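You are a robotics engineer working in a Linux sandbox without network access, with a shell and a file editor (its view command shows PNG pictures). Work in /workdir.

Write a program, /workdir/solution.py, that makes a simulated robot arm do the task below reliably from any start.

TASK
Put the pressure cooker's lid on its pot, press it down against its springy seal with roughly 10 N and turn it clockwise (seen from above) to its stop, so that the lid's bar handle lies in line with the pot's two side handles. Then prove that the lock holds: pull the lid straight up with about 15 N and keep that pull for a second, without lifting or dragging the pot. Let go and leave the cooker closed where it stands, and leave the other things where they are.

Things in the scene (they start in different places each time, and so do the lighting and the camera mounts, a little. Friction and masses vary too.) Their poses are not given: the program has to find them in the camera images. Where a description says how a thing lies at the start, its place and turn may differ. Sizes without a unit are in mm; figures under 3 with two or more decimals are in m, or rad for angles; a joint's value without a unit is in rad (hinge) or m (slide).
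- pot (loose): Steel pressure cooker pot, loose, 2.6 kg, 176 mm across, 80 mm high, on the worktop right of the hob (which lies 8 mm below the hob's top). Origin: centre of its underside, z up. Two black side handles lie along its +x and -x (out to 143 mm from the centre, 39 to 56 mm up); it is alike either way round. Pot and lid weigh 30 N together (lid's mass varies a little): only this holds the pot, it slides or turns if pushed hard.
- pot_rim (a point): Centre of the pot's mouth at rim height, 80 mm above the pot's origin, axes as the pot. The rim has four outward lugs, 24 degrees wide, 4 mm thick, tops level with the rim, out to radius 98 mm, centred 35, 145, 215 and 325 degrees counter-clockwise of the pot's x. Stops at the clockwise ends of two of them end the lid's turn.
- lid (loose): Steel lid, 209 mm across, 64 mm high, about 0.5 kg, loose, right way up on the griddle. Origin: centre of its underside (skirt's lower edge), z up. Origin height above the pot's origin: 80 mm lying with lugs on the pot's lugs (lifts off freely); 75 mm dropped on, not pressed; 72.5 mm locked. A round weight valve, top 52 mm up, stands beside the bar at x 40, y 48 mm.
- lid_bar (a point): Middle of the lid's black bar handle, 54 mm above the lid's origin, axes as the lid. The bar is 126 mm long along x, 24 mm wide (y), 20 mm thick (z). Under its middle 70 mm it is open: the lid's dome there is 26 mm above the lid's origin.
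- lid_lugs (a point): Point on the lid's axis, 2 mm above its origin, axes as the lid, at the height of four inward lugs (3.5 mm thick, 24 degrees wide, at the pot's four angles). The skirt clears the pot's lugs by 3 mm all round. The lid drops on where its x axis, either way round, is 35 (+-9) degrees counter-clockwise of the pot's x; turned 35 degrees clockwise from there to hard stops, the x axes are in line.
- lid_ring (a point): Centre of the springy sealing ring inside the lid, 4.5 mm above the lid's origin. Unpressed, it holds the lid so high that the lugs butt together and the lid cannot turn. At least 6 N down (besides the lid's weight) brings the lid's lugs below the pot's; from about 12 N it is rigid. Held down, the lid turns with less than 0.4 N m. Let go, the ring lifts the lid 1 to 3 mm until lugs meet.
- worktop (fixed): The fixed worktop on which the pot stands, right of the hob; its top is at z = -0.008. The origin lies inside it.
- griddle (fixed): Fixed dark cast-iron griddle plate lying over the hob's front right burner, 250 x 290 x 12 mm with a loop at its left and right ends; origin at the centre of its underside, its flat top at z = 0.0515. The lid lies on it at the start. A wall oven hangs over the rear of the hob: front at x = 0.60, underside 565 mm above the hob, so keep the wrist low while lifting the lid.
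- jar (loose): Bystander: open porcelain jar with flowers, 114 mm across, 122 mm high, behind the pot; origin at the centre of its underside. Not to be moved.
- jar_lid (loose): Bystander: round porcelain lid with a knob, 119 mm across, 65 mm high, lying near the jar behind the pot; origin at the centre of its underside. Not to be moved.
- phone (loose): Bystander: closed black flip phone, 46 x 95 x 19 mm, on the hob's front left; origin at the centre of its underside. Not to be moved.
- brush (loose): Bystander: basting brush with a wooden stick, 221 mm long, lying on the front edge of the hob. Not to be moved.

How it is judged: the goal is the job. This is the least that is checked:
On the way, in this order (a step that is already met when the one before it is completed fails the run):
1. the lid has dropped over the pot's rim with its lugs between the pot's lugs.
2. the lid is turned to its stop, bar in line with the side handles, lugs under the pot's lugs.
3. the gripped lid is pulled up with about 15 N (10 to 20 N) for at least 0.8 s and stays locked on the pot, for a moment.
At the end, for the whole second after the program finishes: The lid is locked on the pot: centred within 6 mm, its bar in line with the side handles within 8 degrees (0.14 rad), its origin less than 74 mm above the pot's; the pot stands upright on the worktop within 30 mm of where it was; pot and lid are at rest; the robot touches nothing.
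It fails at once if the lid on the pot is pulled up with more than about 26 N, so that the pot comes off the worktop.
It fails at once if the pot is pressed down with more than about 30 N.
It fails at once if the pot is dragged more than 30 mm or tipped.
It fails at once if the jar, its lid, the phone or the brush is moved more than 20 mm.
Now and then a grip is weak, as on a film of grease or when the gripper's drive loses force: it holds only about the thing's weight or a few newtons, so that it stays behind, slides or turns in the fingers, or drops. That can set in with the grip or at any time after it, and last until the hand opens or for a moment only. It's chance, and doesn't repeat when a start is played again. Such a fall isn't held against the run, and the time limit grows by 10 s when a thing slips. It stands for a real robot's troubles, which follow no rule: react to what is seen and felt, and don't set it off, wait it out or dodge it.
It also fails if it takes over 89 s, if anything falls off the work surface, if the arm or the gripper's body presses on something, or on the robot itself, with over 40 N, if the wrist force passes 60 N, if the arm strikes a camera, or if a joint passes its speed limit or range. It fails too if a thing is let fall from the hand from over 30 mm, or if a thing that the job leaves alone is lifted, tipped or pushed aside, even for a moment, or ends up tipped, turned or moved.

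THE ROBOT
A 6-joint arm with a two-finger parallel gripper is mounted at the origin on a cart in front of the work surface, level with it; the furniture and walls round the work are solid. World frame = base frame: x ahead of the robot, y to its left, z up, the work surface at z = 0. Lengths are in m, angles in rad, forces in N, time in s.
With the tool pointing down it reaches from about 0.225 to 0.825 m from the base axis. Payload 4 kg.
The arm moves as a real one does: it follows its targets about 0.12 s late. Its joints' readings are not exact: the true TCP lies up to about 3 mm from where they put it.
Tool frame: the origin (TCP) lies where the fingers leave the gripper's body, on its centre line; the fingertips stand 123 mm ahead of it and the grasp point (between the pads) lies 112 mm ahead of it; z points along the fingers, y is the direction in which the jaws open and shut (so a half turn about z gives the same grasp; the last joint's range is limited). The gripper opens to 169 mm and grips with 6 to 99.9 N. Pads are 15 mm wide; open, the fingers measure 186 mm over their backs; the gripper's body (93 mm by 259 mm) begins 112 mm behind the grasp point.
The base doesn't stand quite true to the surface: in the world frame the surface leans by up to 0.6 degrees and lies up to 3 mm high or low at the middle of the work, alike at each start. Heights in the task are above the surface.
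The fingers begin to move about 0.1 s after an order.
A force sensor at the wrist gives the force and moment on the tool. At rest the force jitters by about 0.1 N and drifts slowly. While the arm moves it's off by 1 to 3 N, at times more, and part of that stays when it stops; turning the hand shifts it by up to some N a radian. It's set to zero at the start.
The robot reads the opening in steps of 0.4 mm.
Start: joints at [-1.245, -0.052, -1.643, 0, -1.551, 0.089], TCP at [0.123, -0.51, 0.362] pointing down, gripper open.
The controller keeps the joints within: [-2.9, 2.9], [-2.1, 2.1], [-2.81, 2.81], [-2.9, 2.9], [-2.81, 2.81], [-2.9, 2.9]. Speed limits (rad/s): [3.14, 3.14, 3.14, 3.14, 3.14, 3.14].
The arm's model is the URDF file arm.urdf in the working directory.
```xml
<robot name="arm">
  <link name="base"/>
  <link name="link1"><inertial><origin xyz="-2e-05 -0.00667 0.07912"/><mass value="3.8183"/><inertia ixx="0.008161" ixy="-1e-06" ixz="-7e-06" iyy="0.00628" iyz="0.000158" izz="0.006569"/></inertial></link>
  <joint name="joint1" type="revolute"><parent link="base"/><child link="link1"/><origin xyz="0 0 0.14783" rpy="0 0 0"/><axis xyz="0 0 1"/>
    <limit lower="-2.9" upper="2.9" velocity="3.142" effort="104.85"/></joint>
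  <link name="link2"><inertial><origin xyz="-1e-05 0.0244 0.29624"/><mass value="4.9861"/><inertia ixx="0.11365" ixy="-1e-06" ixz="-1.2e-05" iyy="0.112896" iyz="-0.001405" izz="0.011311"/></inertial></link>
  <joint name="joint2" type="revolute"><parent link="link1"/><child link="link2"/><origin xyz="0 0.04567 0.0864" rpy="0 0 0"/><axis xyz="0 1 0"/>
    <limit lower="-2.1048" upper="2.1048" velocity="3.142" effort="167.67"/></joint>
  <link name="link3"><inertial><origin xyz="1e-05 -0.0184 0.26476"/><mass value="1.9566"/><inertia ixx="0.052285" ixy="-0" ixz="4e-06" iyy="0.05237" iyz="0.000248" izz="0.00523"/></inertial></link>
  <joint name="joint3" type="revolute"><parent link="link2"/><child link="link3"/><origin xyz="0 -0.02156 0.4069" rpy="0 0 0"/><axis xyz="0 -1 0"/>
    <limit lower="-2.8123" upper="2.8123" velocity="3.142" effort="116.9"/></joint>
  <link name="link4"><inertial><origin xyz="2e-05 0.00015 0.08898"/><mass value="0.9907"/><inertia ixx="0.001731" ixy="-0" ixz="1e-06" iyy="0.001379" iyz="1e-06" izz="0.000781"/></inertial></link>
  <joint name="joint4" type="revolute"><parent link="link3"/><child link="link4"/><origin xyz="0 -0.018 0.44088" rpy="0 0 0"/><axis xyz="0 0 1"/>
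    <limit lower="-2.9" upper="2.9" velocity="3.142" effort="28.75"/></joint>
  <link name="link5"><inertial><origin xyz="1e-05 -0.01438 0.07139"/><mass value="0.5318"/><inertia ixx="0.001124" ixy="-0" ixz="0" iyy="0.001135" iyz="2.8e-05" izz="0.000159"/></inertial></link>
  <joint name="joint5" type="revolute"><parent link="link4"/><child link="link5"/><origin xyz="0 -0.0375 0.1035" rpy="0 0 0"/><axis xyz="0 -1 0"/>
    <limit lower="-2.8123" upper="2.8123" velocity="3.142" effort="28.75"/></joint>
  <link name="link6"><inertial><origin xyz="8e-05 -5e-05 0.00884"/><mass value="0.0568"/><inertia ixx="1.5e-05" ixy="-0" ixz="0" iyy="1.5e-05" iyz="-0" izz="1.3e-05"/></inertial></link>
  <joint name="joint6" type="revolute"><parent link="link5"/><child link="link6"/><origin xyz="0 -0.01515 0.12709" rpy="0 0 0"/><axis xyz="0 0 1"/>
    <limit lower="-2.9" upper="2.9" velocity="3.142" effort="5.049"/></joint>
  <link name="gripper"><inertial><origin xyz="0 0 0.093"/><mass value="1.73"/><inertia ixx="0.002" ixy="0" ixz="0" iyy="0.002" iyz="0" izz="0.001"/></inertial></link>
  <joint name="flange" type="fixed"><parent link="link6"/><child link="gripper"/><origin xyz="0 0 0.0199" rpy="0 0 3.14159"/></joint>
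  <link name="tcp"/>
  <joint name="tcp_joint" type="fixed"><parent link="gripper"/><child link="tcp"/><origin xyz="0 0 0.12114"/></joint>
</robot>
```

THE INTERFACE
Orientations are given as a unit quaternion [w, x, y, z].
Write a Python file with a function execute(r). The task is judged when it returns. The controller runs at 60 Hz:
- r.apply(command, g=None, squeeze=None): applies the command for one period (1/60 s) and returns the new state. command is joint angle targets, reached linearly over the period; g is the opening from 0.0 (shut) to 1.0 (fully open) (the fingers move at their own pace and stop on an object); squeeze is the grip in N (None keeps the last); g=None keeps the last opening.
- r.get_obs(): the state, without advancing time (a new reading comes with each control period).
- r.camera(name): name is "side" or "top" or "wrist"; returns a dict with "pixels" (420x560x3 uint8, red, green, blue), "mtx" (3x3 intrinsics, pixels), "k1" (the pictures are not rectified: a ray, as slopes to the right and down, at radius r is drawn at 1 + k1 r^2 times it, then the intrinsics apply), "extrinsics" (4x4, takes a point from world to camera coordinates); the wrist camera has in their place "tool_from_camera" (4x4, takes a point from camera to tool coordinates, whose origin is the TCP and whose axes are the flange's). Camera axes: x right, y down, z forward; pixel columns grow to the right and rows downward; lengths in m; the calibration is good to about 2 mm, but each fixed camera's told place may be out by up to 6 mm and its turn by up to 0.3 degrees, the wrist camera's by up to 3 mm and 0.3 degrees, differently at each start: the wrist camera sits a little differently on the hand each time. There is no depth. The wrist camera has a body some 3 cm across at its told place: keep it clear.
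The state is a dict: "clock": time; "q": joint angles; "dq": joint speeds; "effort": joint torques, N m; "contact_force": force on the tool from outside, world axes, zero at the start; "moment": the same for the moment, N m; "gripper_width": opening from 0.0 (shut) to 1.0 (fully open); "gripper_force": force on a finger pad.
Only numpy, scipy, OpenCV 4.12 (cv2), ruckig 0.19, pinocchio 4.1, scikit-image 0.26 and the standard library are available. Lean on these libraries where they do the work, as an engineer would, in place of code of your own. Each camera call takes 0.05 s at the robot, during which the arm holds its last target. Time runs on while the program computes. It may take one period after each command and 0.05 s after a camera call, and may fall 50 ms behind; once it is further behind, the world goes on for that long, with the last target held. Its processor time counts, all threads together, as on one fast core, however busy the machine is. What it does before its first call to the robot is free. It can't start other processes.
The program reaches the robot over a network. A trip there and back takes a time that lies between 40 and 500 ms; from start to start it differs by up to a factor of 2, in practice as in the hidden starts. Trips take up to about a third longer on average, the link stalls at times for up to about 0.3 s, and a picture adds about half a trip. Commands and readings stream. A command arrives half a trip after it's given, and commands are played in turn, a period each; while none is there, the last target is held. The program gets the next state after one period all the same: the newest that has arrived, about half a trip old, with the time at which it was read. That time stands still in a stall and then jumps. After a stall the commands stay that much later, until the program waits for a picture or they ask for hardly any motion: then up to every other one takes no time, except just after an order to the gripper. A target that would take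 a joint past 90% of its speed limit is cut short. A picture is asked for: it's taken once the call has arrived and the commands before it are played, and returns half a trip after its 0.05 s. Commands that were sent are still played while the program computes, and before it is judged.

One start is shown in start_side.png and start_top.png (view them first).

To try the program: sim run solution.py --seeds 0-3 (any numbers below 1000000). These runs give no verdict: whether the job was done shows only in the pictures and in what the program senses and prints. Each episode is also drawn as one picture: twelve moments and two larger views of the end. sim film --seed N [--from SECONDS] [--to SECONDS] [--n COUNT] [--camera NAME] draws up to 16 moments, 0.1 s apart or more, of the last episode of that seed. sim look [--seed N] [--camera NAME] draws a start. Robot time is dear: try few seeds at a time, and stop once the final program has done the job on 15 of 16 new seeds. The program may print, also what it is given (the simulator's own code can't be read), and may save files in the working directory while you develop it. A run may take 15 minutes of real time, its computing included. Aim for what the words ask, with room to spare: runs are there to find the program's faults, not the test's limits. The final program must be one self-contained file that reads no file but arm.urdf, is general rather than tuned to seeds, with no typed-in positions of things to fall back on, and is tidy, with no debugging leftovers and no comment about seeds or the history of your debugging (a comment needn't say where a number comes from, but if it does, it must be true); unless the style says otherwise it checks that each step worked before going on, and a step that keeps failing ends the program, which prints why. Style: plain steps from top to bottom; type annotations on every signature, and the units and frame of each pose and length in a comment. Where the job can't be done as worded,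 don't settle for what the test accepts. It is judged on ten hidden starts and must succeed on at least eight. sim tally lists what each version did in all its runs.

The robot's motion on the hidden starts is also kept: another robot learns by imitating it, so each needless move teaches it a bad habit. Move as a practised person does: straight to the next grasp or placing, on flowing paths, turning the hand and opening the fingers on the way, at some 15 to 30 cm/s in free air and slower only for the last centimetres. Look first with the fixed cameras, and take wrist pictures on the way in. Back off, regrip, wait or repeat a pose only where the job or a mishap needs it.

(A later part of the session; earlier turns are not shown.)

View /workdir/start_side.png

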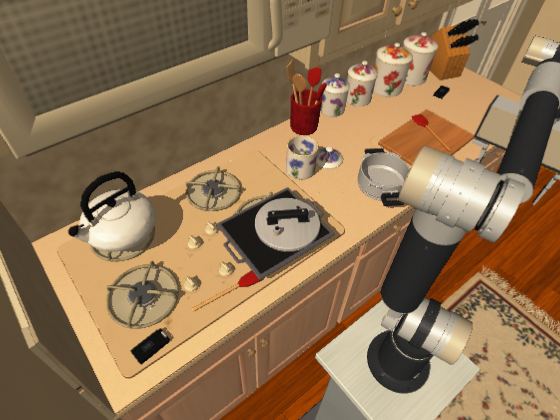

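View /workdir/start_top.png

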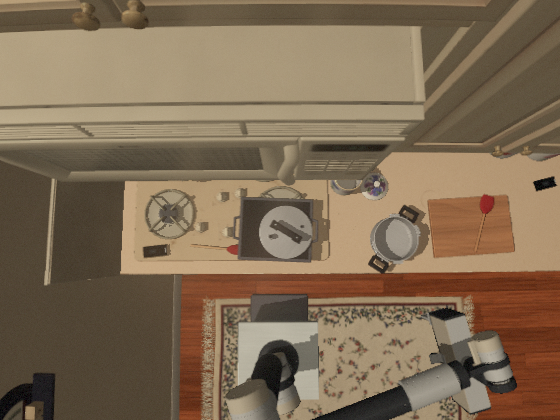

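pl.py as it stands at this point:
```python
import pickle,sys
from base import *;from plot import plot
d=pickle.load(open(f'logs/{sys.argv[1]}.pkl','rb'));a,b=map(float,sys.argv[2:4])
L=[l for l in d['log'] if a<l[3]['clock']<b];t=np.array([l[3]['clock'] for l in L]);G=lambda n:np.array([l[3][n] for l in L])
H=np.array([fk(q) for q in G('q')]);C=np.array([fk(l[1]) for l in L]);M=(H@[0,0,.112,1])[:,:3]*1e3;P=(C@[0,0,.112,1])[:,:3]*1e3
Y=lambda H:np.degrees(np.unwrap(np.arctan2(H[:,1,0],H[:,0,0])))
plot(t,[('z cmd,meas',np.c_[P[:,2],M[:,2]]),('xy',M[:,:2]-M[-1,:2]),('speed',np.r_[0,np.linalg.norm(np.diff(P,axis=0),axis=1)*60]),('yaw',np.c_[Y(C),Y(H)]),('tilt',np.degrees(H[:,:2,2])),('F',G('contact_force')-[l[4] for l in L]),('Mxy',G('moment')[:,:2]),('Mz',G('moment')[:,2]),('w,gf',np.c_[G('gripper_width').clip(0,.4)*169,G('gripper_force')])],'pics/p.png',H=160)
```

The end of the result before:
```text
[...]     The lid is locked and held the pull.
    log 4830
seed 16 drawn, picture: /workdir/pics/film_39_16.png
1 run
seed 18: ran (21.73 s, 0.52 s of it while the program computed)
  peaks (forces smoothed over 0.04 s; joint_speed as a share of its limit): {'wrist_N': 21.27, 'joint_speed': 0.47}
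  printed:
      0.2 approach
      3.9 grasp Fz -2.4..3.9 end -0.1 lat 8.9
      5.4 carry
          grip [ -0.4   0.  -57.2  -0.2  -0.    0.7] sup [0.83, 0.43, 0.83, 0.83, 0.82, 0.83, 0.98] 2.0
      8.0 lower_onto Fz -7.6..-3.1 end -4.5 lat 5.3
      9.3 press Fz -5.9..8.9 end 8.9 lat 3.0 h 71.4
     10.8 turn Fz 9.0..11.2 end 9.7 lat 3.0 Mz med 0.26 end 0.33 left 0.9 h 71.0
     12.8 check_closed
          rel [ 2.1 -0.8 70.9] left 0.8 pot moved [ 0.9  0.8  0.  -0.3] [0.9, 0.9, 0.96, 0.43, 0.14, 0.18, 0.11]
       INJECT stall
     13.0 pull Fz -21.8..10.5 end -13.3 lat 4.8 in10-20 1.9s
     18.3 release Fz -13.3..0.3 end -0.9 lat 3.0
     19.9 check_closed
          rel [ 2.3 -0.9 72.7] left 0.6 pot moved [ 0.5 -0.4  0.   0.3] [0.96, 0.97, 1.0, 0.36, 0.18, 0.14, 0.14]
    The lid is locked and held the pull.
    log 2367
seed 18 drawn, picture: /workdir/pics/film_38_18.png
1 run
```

```bash
cd /workdir; sim run solution.py --seeds 100-107
```

```text
seed 100: ran (20.91 s, 0.42 s of it while the program computed)
  peaks (forces smoothed over 0.04 s; joint_speed as a share of its limit): {'wrist_N': 16.0, 'joint_speed': 0.47}
  printed:
    The lid is locked and held the pull.
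seed 101: ran (19.88 s, 0.41 s of it while the program computed)
  peaks (forces smoothed over 0.04 s; joint_speed as a share of its limit): {'wrist_N': 16.07, 'joint_speed': 0.23}
  printed:
    The lid is locked and held the pull.
seed 102: ran (20.12 s, 0.42 s of it while the program computed)
  peaks (forces smoothed over 0.04 s; joint_speed as a share of its limit): {'wrist_N': 16.0, 'joint_speed': 0.55}
  printed:
    The lid is locked and held the pull.
seed 103: ran (24.53 s, 0.48 s of it while the program computed)
  peaks (forces smoothed over 0.04 s; joint_speed as a share of its limit): {'wrist_N': 15.16, 'joint_speed': 0.23}
  printed:
    Mishap: the fingers slid down the bar while pressing.
    The lid is locked and held the pull.
seed 104: ran (19.91 s, 0.47 s of it while the program computed)
  peaks (forces smoothed over 0.04 s; joint_speed as a share of its limit): {'wrist_N': 16.35, 'joint_speed': 0.3}
  printed:
    The lid is locked and held the pull.
seed 105: ran (20.16 s, 0.41 s of it while the program computed)
  peaks (forces smoothed over 0.04 s; joint_speed as a share of its limit): {'wrist_N': 15.16, 'joint_speed': 0.25}
  printed:
    The lid is locked and held the pull.
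seed 106: ran (20.26 s, 0.4 s of it while the program computed)
  peaks (forces smoothed over 0.04 s; joint_speed as a share of its limit): {'wrist_N': 15.71, 'joint_speed': 0.44}
  printed:
    The lid is locked and held the pull.
seed 107: ran (19.38 s, 0.42 s of it while the program computed)
  peaks (forces smoothed over 0.04 s; joint_speed as a share of its limit): {'wrist_N': 16.24, 'joint_speed': 0.27}
  printed:
    The lid is locked and held the pull.
seed 100 drawn, picture: /workdir/pics/film_47_100.png
seed 101 drawn, picture: /workdir/pics/film_47_101.png
seed 102 drawn, picture: /workdir/pics/film_47_102.png
seed 103 drawn, picture: /workdir/pics/film_47_103.png
seed 104 drawn, picture: /workdir/pics/film_47_104.png
seed 105 drawn, picture: /workdir/pics/film_47_105.png
seed 106 drawn, picture: /workdir/pics/film_47_106.png
seed 107 drawn, picture: /workdir/pics/film_47_107.png
8 run
```

```bash
cd /workdir; sim run solution.py --seeds 108-115 | grep -v drawn; python3 - <<'E'
import cv2,glob,numpy as np
for k,r in enumerate((range(100,108),range(108,116))):
    ims=[]
    for s in r:
        im=cv2.imread(glob.glob(f'pics/film_*_{s}.png')[0])
        a=cv2.resize(im[:225,:300][40:170,110:260],(400,346),interpolation=cv2.INTER_CUBIC);b=cv2.resize(im[450:675,900:][40:170,110:260],(400,346),interpolation=cv2.INTER_CUBIC)
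        w=im[675:1021,130:500]
        t=np.hstack([a[:,60:360],b[:,60:360],w]);cv2.putText(t,str(s),(5,25),0,.8,(0,255,255),2);ims.append(t)
    cv2.imwrite(f'pics/end{k}.png',np.vstack([np.hstack(ims[i:i+2]) for i in range(0,8,2)]))
E
```

View /workdir/pics/end0.png

View /workdir/pics/end1.png

```text
seed 108: ran (19.83 s, 0.42 s of it while the program computed)
  peaks (forces smoothed over 0.04 s; joint_speed as a share of its limit): {'wrist_N': 15.37, 'joint_speed': 0.26}
  printed:
    The lid is locked and held the pull.
seed 109: ran (20.17 s, 0.43 s of it while the program computed)
  peaks (forces smoothed over 0.04 s; joint_speed as a share of its limit): {'wrist_N': 15.07, 'joint_speed': 0.48}
  printed:
    The lid is locked and held the pull.
seed 110: ran (19.81 s, 0.43 s of it while the program computed)
  peaks (forces smoothed over 0.04 s; joint_speed as a share of its limit): {'wrist_N': 15.87, 'joint_speed': 0.27}
  printed:
    The lid is locked and held the pull.
seed 111: ran (20.19 s, 0.41 s of it while the program computed)
  peaks (forces smoothed over 0.04 s; joint_speed as a share of its limit): {'wrist_N': 15.93, 'joint_speed': 0.46}
  printed:
    The lid is locked and held the pull.
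seed 112: ran (19.46 s, 0.47 s of it while the program computed)
  peaks (forces smoothed over 0.04 s; joint_speed as a share of its limit): {'wrist_N': 15.37, 'joint_speed': 0.43}
  printed:
    The lid is locked and held the pull.
seed 113: ran (31.53 s, 0.49 s of it while the program computed)
  peaks (forces smoothed over 0.04 s; joint_speed as a share of its limit): {'wrist_N': 14.65, 'joint_speed': 0.23}
  printed:
    Mishap: the pull did not hold steady.
    The lid is locked and held the pull.
seed 114: ran (20.07 s, 0.42 s of it while the program computed)
  peaks (forces smoothed over 0.04 s; joint_speed as a share of its limit): {'wrist_N': 15.18, 'joint_speed': 0.21}
  printed:
    The lid is locked and held the pull.
seed 115: ran (20.04 s, 0.42 s of it while the program computed)
  peaks (forces smoothed over 0.04 s; joint_speed as a share of its limit): {'wrist_N': 14.88, 'joint_speed': 0.29}
  printed:
    The lid is locked and held the pull.
8 run
```

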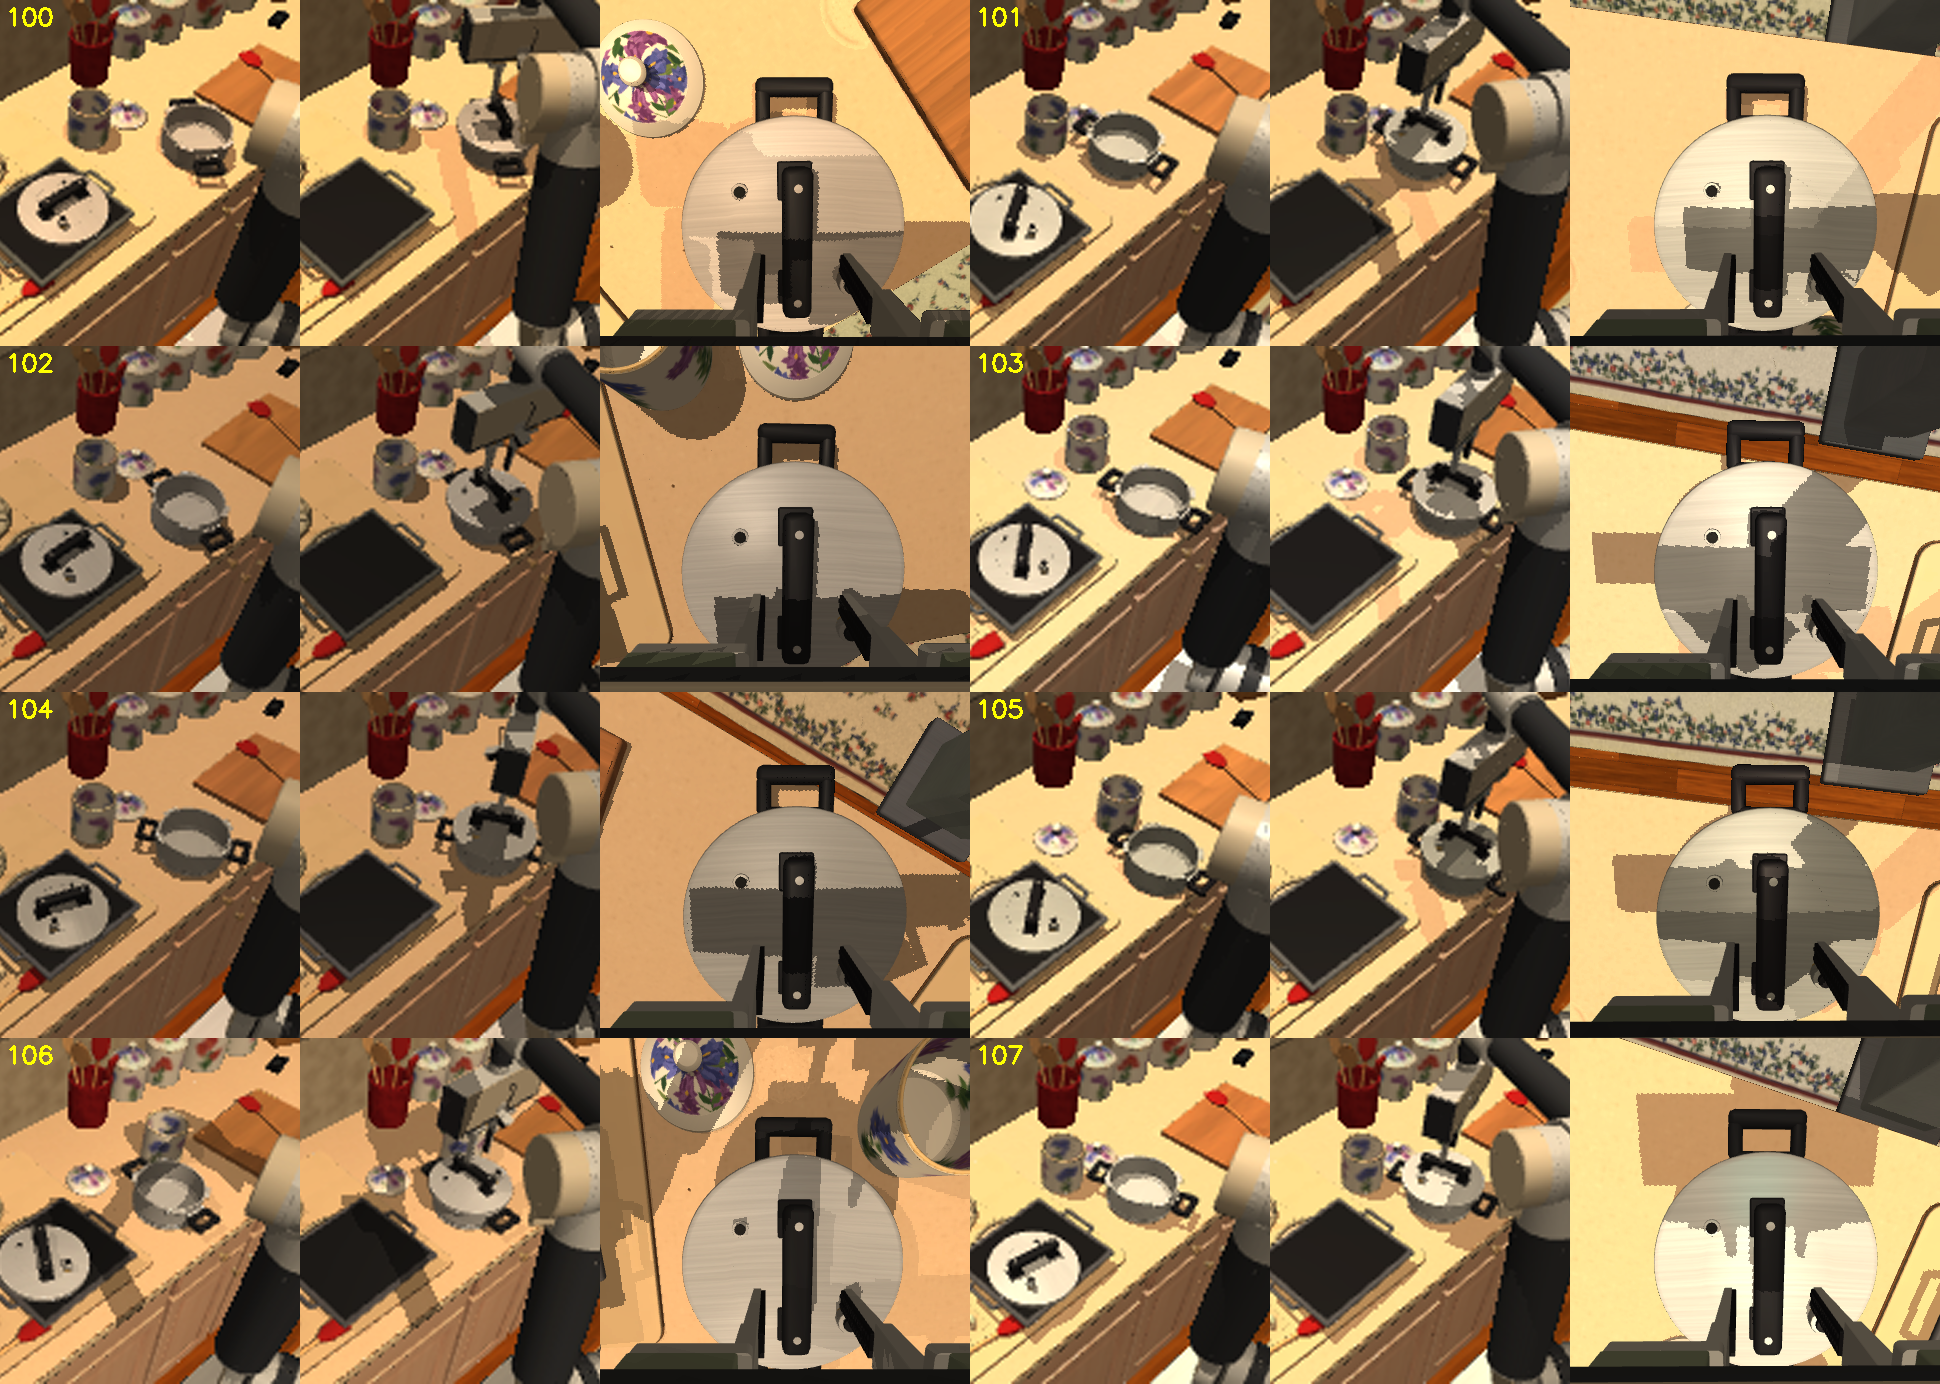

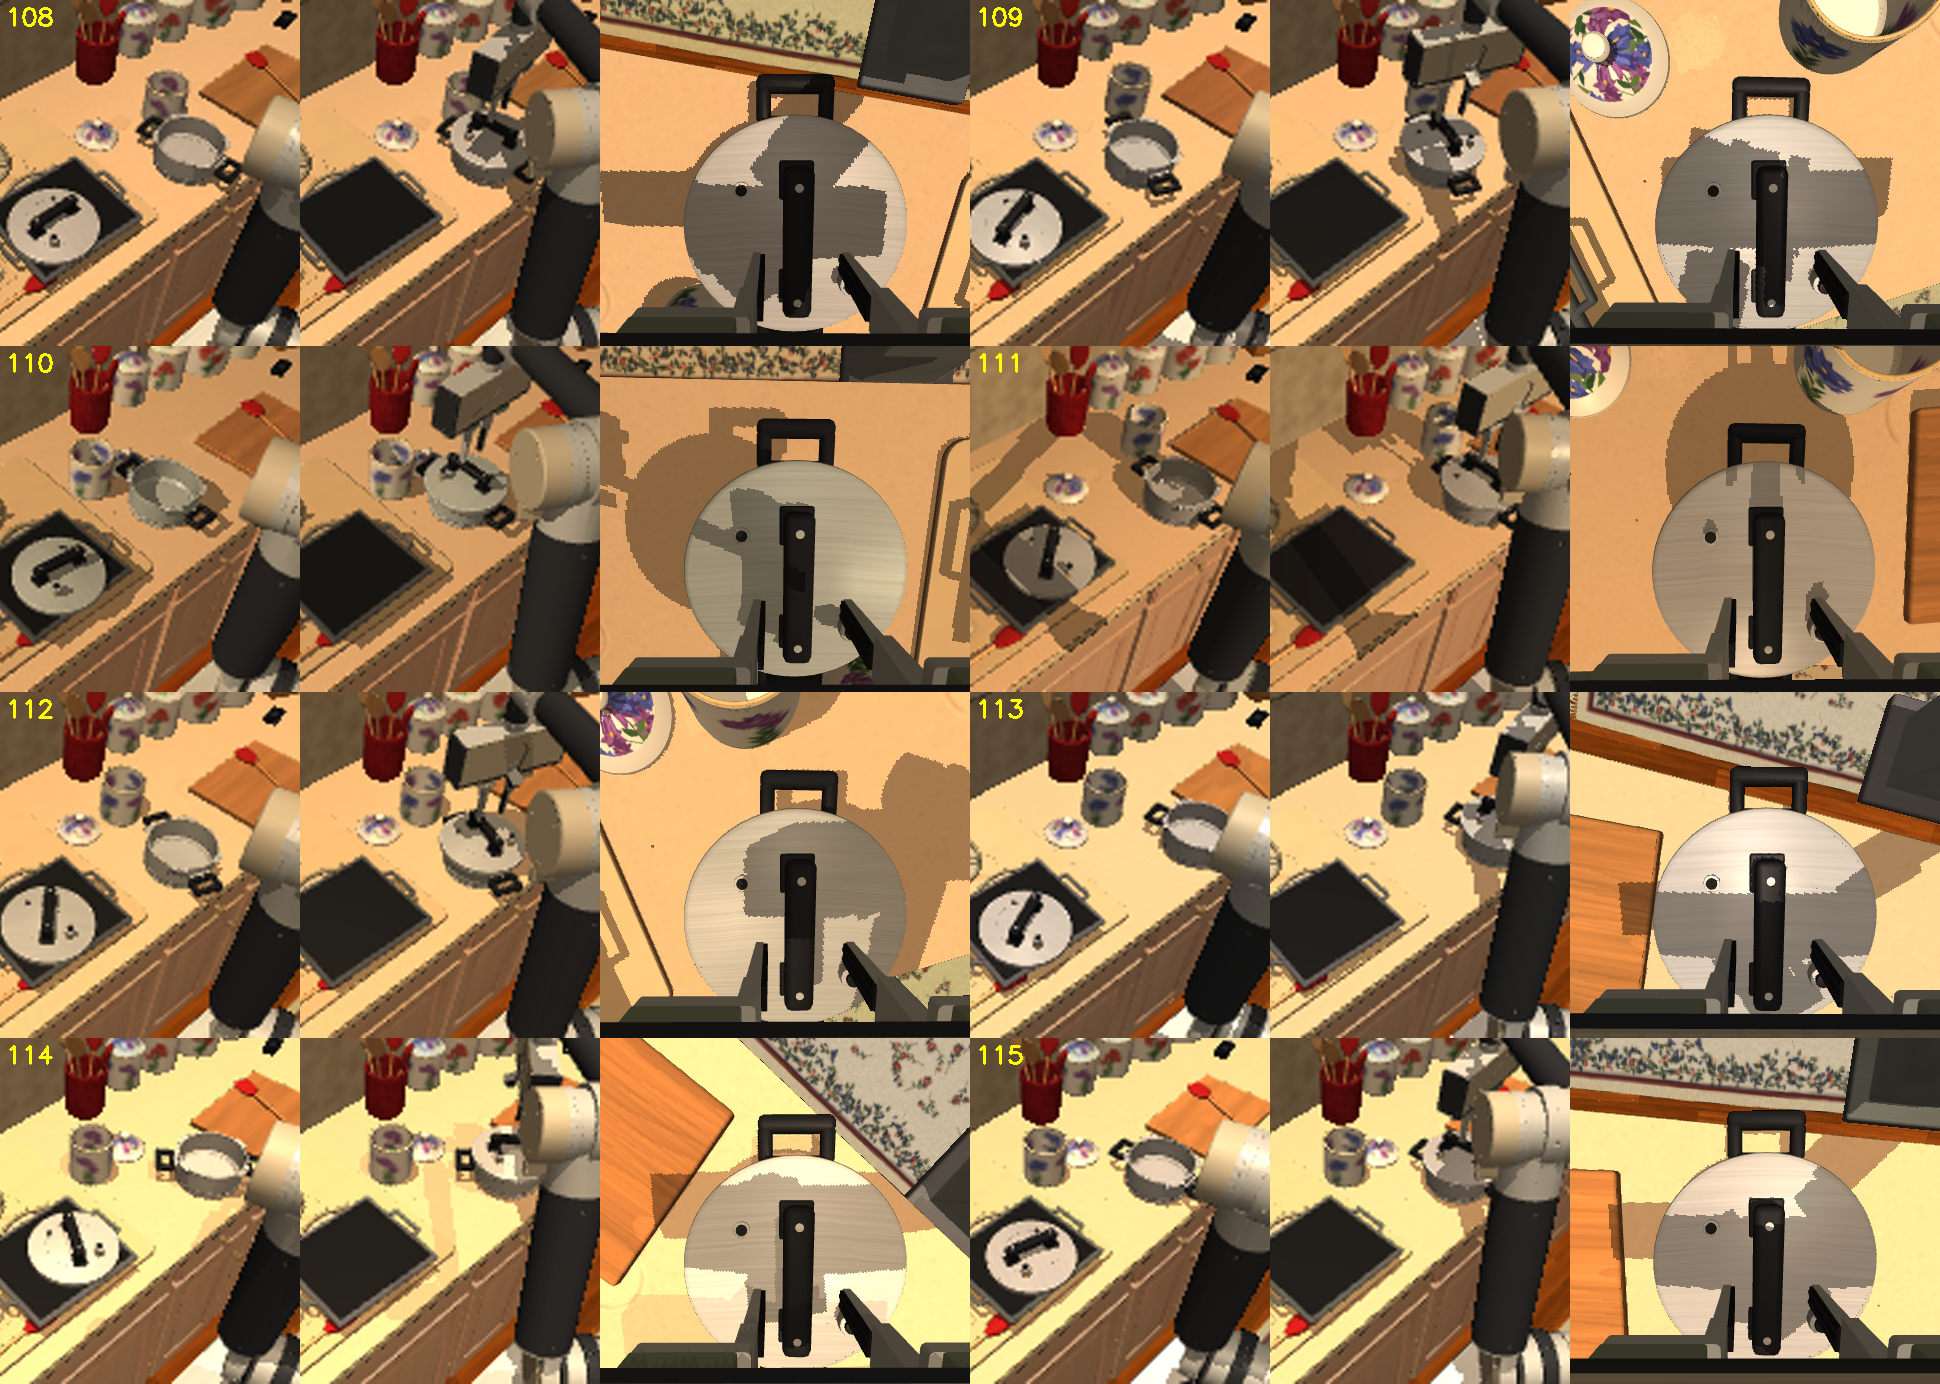

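```bash
cd /workdir; sim run dev.py --seeds 113 | tee o1; python3 pl.py $(grep -oP 'log \K\d+' o1) 10 24
```

View /workdir/pics/p.png

```text
seed 113: ran (20.46 s, 0.43 s of it while the program computed)
  peaks (forces smoothed over 0.04 s; joint_speed as a share of its limit): {'wrist_N': 15.15, 'joint_speed': 0.23}
  printed:
      0.0 survey
      0.1 approach
          lid [ 4.895e+02  4.750e+01  4.610e+01 -6.540e+01  4.000e-01  4.000e-01] sup 0.95 3
      3.9 grasp Fz -1.5..5.1 end 2.5 lat 5.4
      5.3 carry
          grip [ -0.1   0.  -49.4  -0.1  -0.1  -0.4] sup [0.8, 0.8, 0.8, 0.8, 0.79, 0.64, 1.0] 2.2
      8.4 lower_onto Fz -7.5..-3.4 end -4.8 lat 4.9
      9.7 press Fz -5.7..8.6 end 8.6 lat 2.6 h 71.8
     11.2 turn Fz 8.7..11.2 end 9.8 lat 2.9 Mz med 0.21 end 0.34 left 0.3 h 71.4
     13.4 check_closed
          rel [ 2.9 -0.3 71.1] left 0.2 pot moved [-1.  -0.4  0.  -0.4] [0.86, 0.86, 0.9, 0.3, 0.28, 0.34, 0.24]
     13.6 pull Fz -15.3..9.9 end -15.3 lat 2.6 in10-20 1.8s
     16.7 release Fz -15.4..0.1 end -0.7 lat 2.6
     18.7 check_closed
          rel [ 2.2  0.  72.7] left 0.7 pot moved [ 1.1 -0.5  0.  -0.3] [0.92, 0.91, 0.87, 0.4, 0.23, 0.24, 0.21]
    The lid is locked and held the pull.
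    log 7938
seed 113 drawn, picture: /workdir/pics/film_56_113.png
1 run
```

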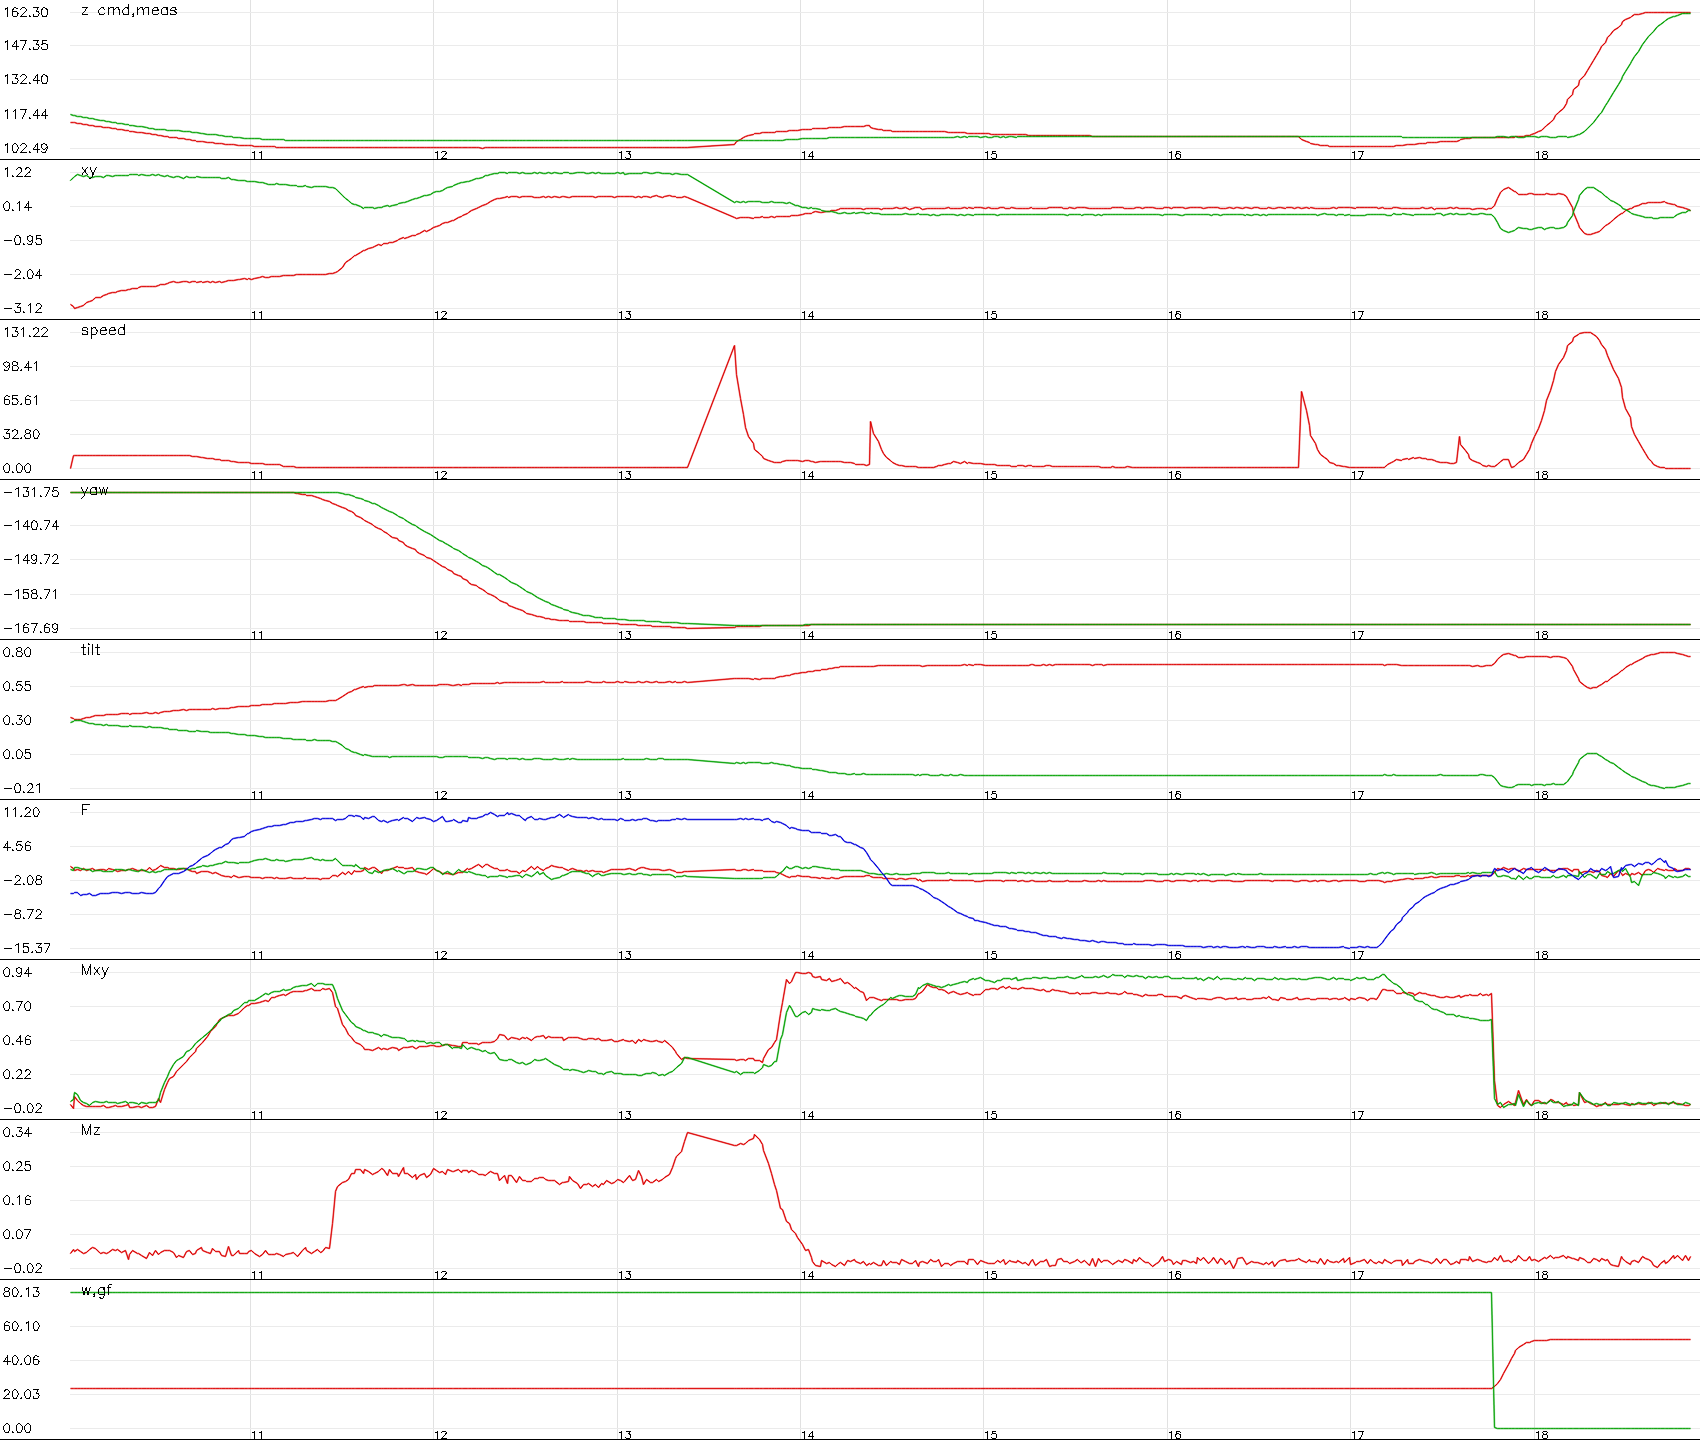

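```bash
cd /workdir; sim tally | tail -25; mkdir -p /tmp/dev && mv base.py cal.py cap.py dev.py ed.py ex?.py f?.py mk.py o? off.py pl.py plot.py sh.py v.py vis.py data logs /tmp/dev/; rm -rf __pycache__; ls; grep -n -i -E "seed|debug|open\(|pickle" solution.py; wc -l solution.py
```

```text
versions 1-9: 28 runs
version 10, f2.py: 1 runs, on seeds 9; peak wrist force 7 N, highest fall 22 mm, largest shift of a thing to be left alone 0 mm
version 11, f4.py: 1 runs, on seeds 11; peak wrist force 15 N, highest fall 0 mm, largest shift of a thing to be left alone 14 mm
version 12, f1.py: 1 runs, on seeds 8; peak wrist force 16 N, highest fall 36 mm, largest shift of a thing to be left alone 1 mm
version 13, f3.py: 1 runs, on seeds 14; peak wrist force 15 N, highest fall 20 mm, largest shift of a thing to be left alone 0 mm
version 14, f2.py: 1 runs, on seeds 13; peak wrist force 16 N, highest fall 26 mm, largest shift of a thing to be left alone 1 mm
version 15, f4.py: 1 runs, on seeds 15; peak wrist force 16 N, highest fall 0 mm, largest shift of a thing to be left alone 0 mm
version 16, f1.py: 1 runs, on seeds 9; peak wrist force 16 N, highest fall 24 mm, largest shift of a thing to be left alone 0 mm
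version 17, f2.py: 1 runs, on seeds 17; peak wrist force 16 N, highest fall 0 mm, largest shift of a thing to be left alone 0 mm
version 18, f1.py: 2 runs, on seeds 16; peak wrist force 28 N, highest fall 0 mm, largest shift of a thing to be left alone 1 mm
version 19, f2.py: 1 runs, on seeds 18; peak wrist force 21 N, highest fall 0 mm, largest shift of a thing to be left alone 1 mm
version 20, solution.py as it stands: 16 runs, on seeds 100-115; peak wrist force 16 N, highest fall 0 mm, largest shift of a thing to be left alone 1 mm
version 21, dev.py: 1 runs, on seeds 113; peak wrist force 15 N, highest fall 0 mm, largest shift of a thing to be left alone 0 mm
arm.urdf
pics
solution.py
start_side.png
start_top.png
775 solution.py
```

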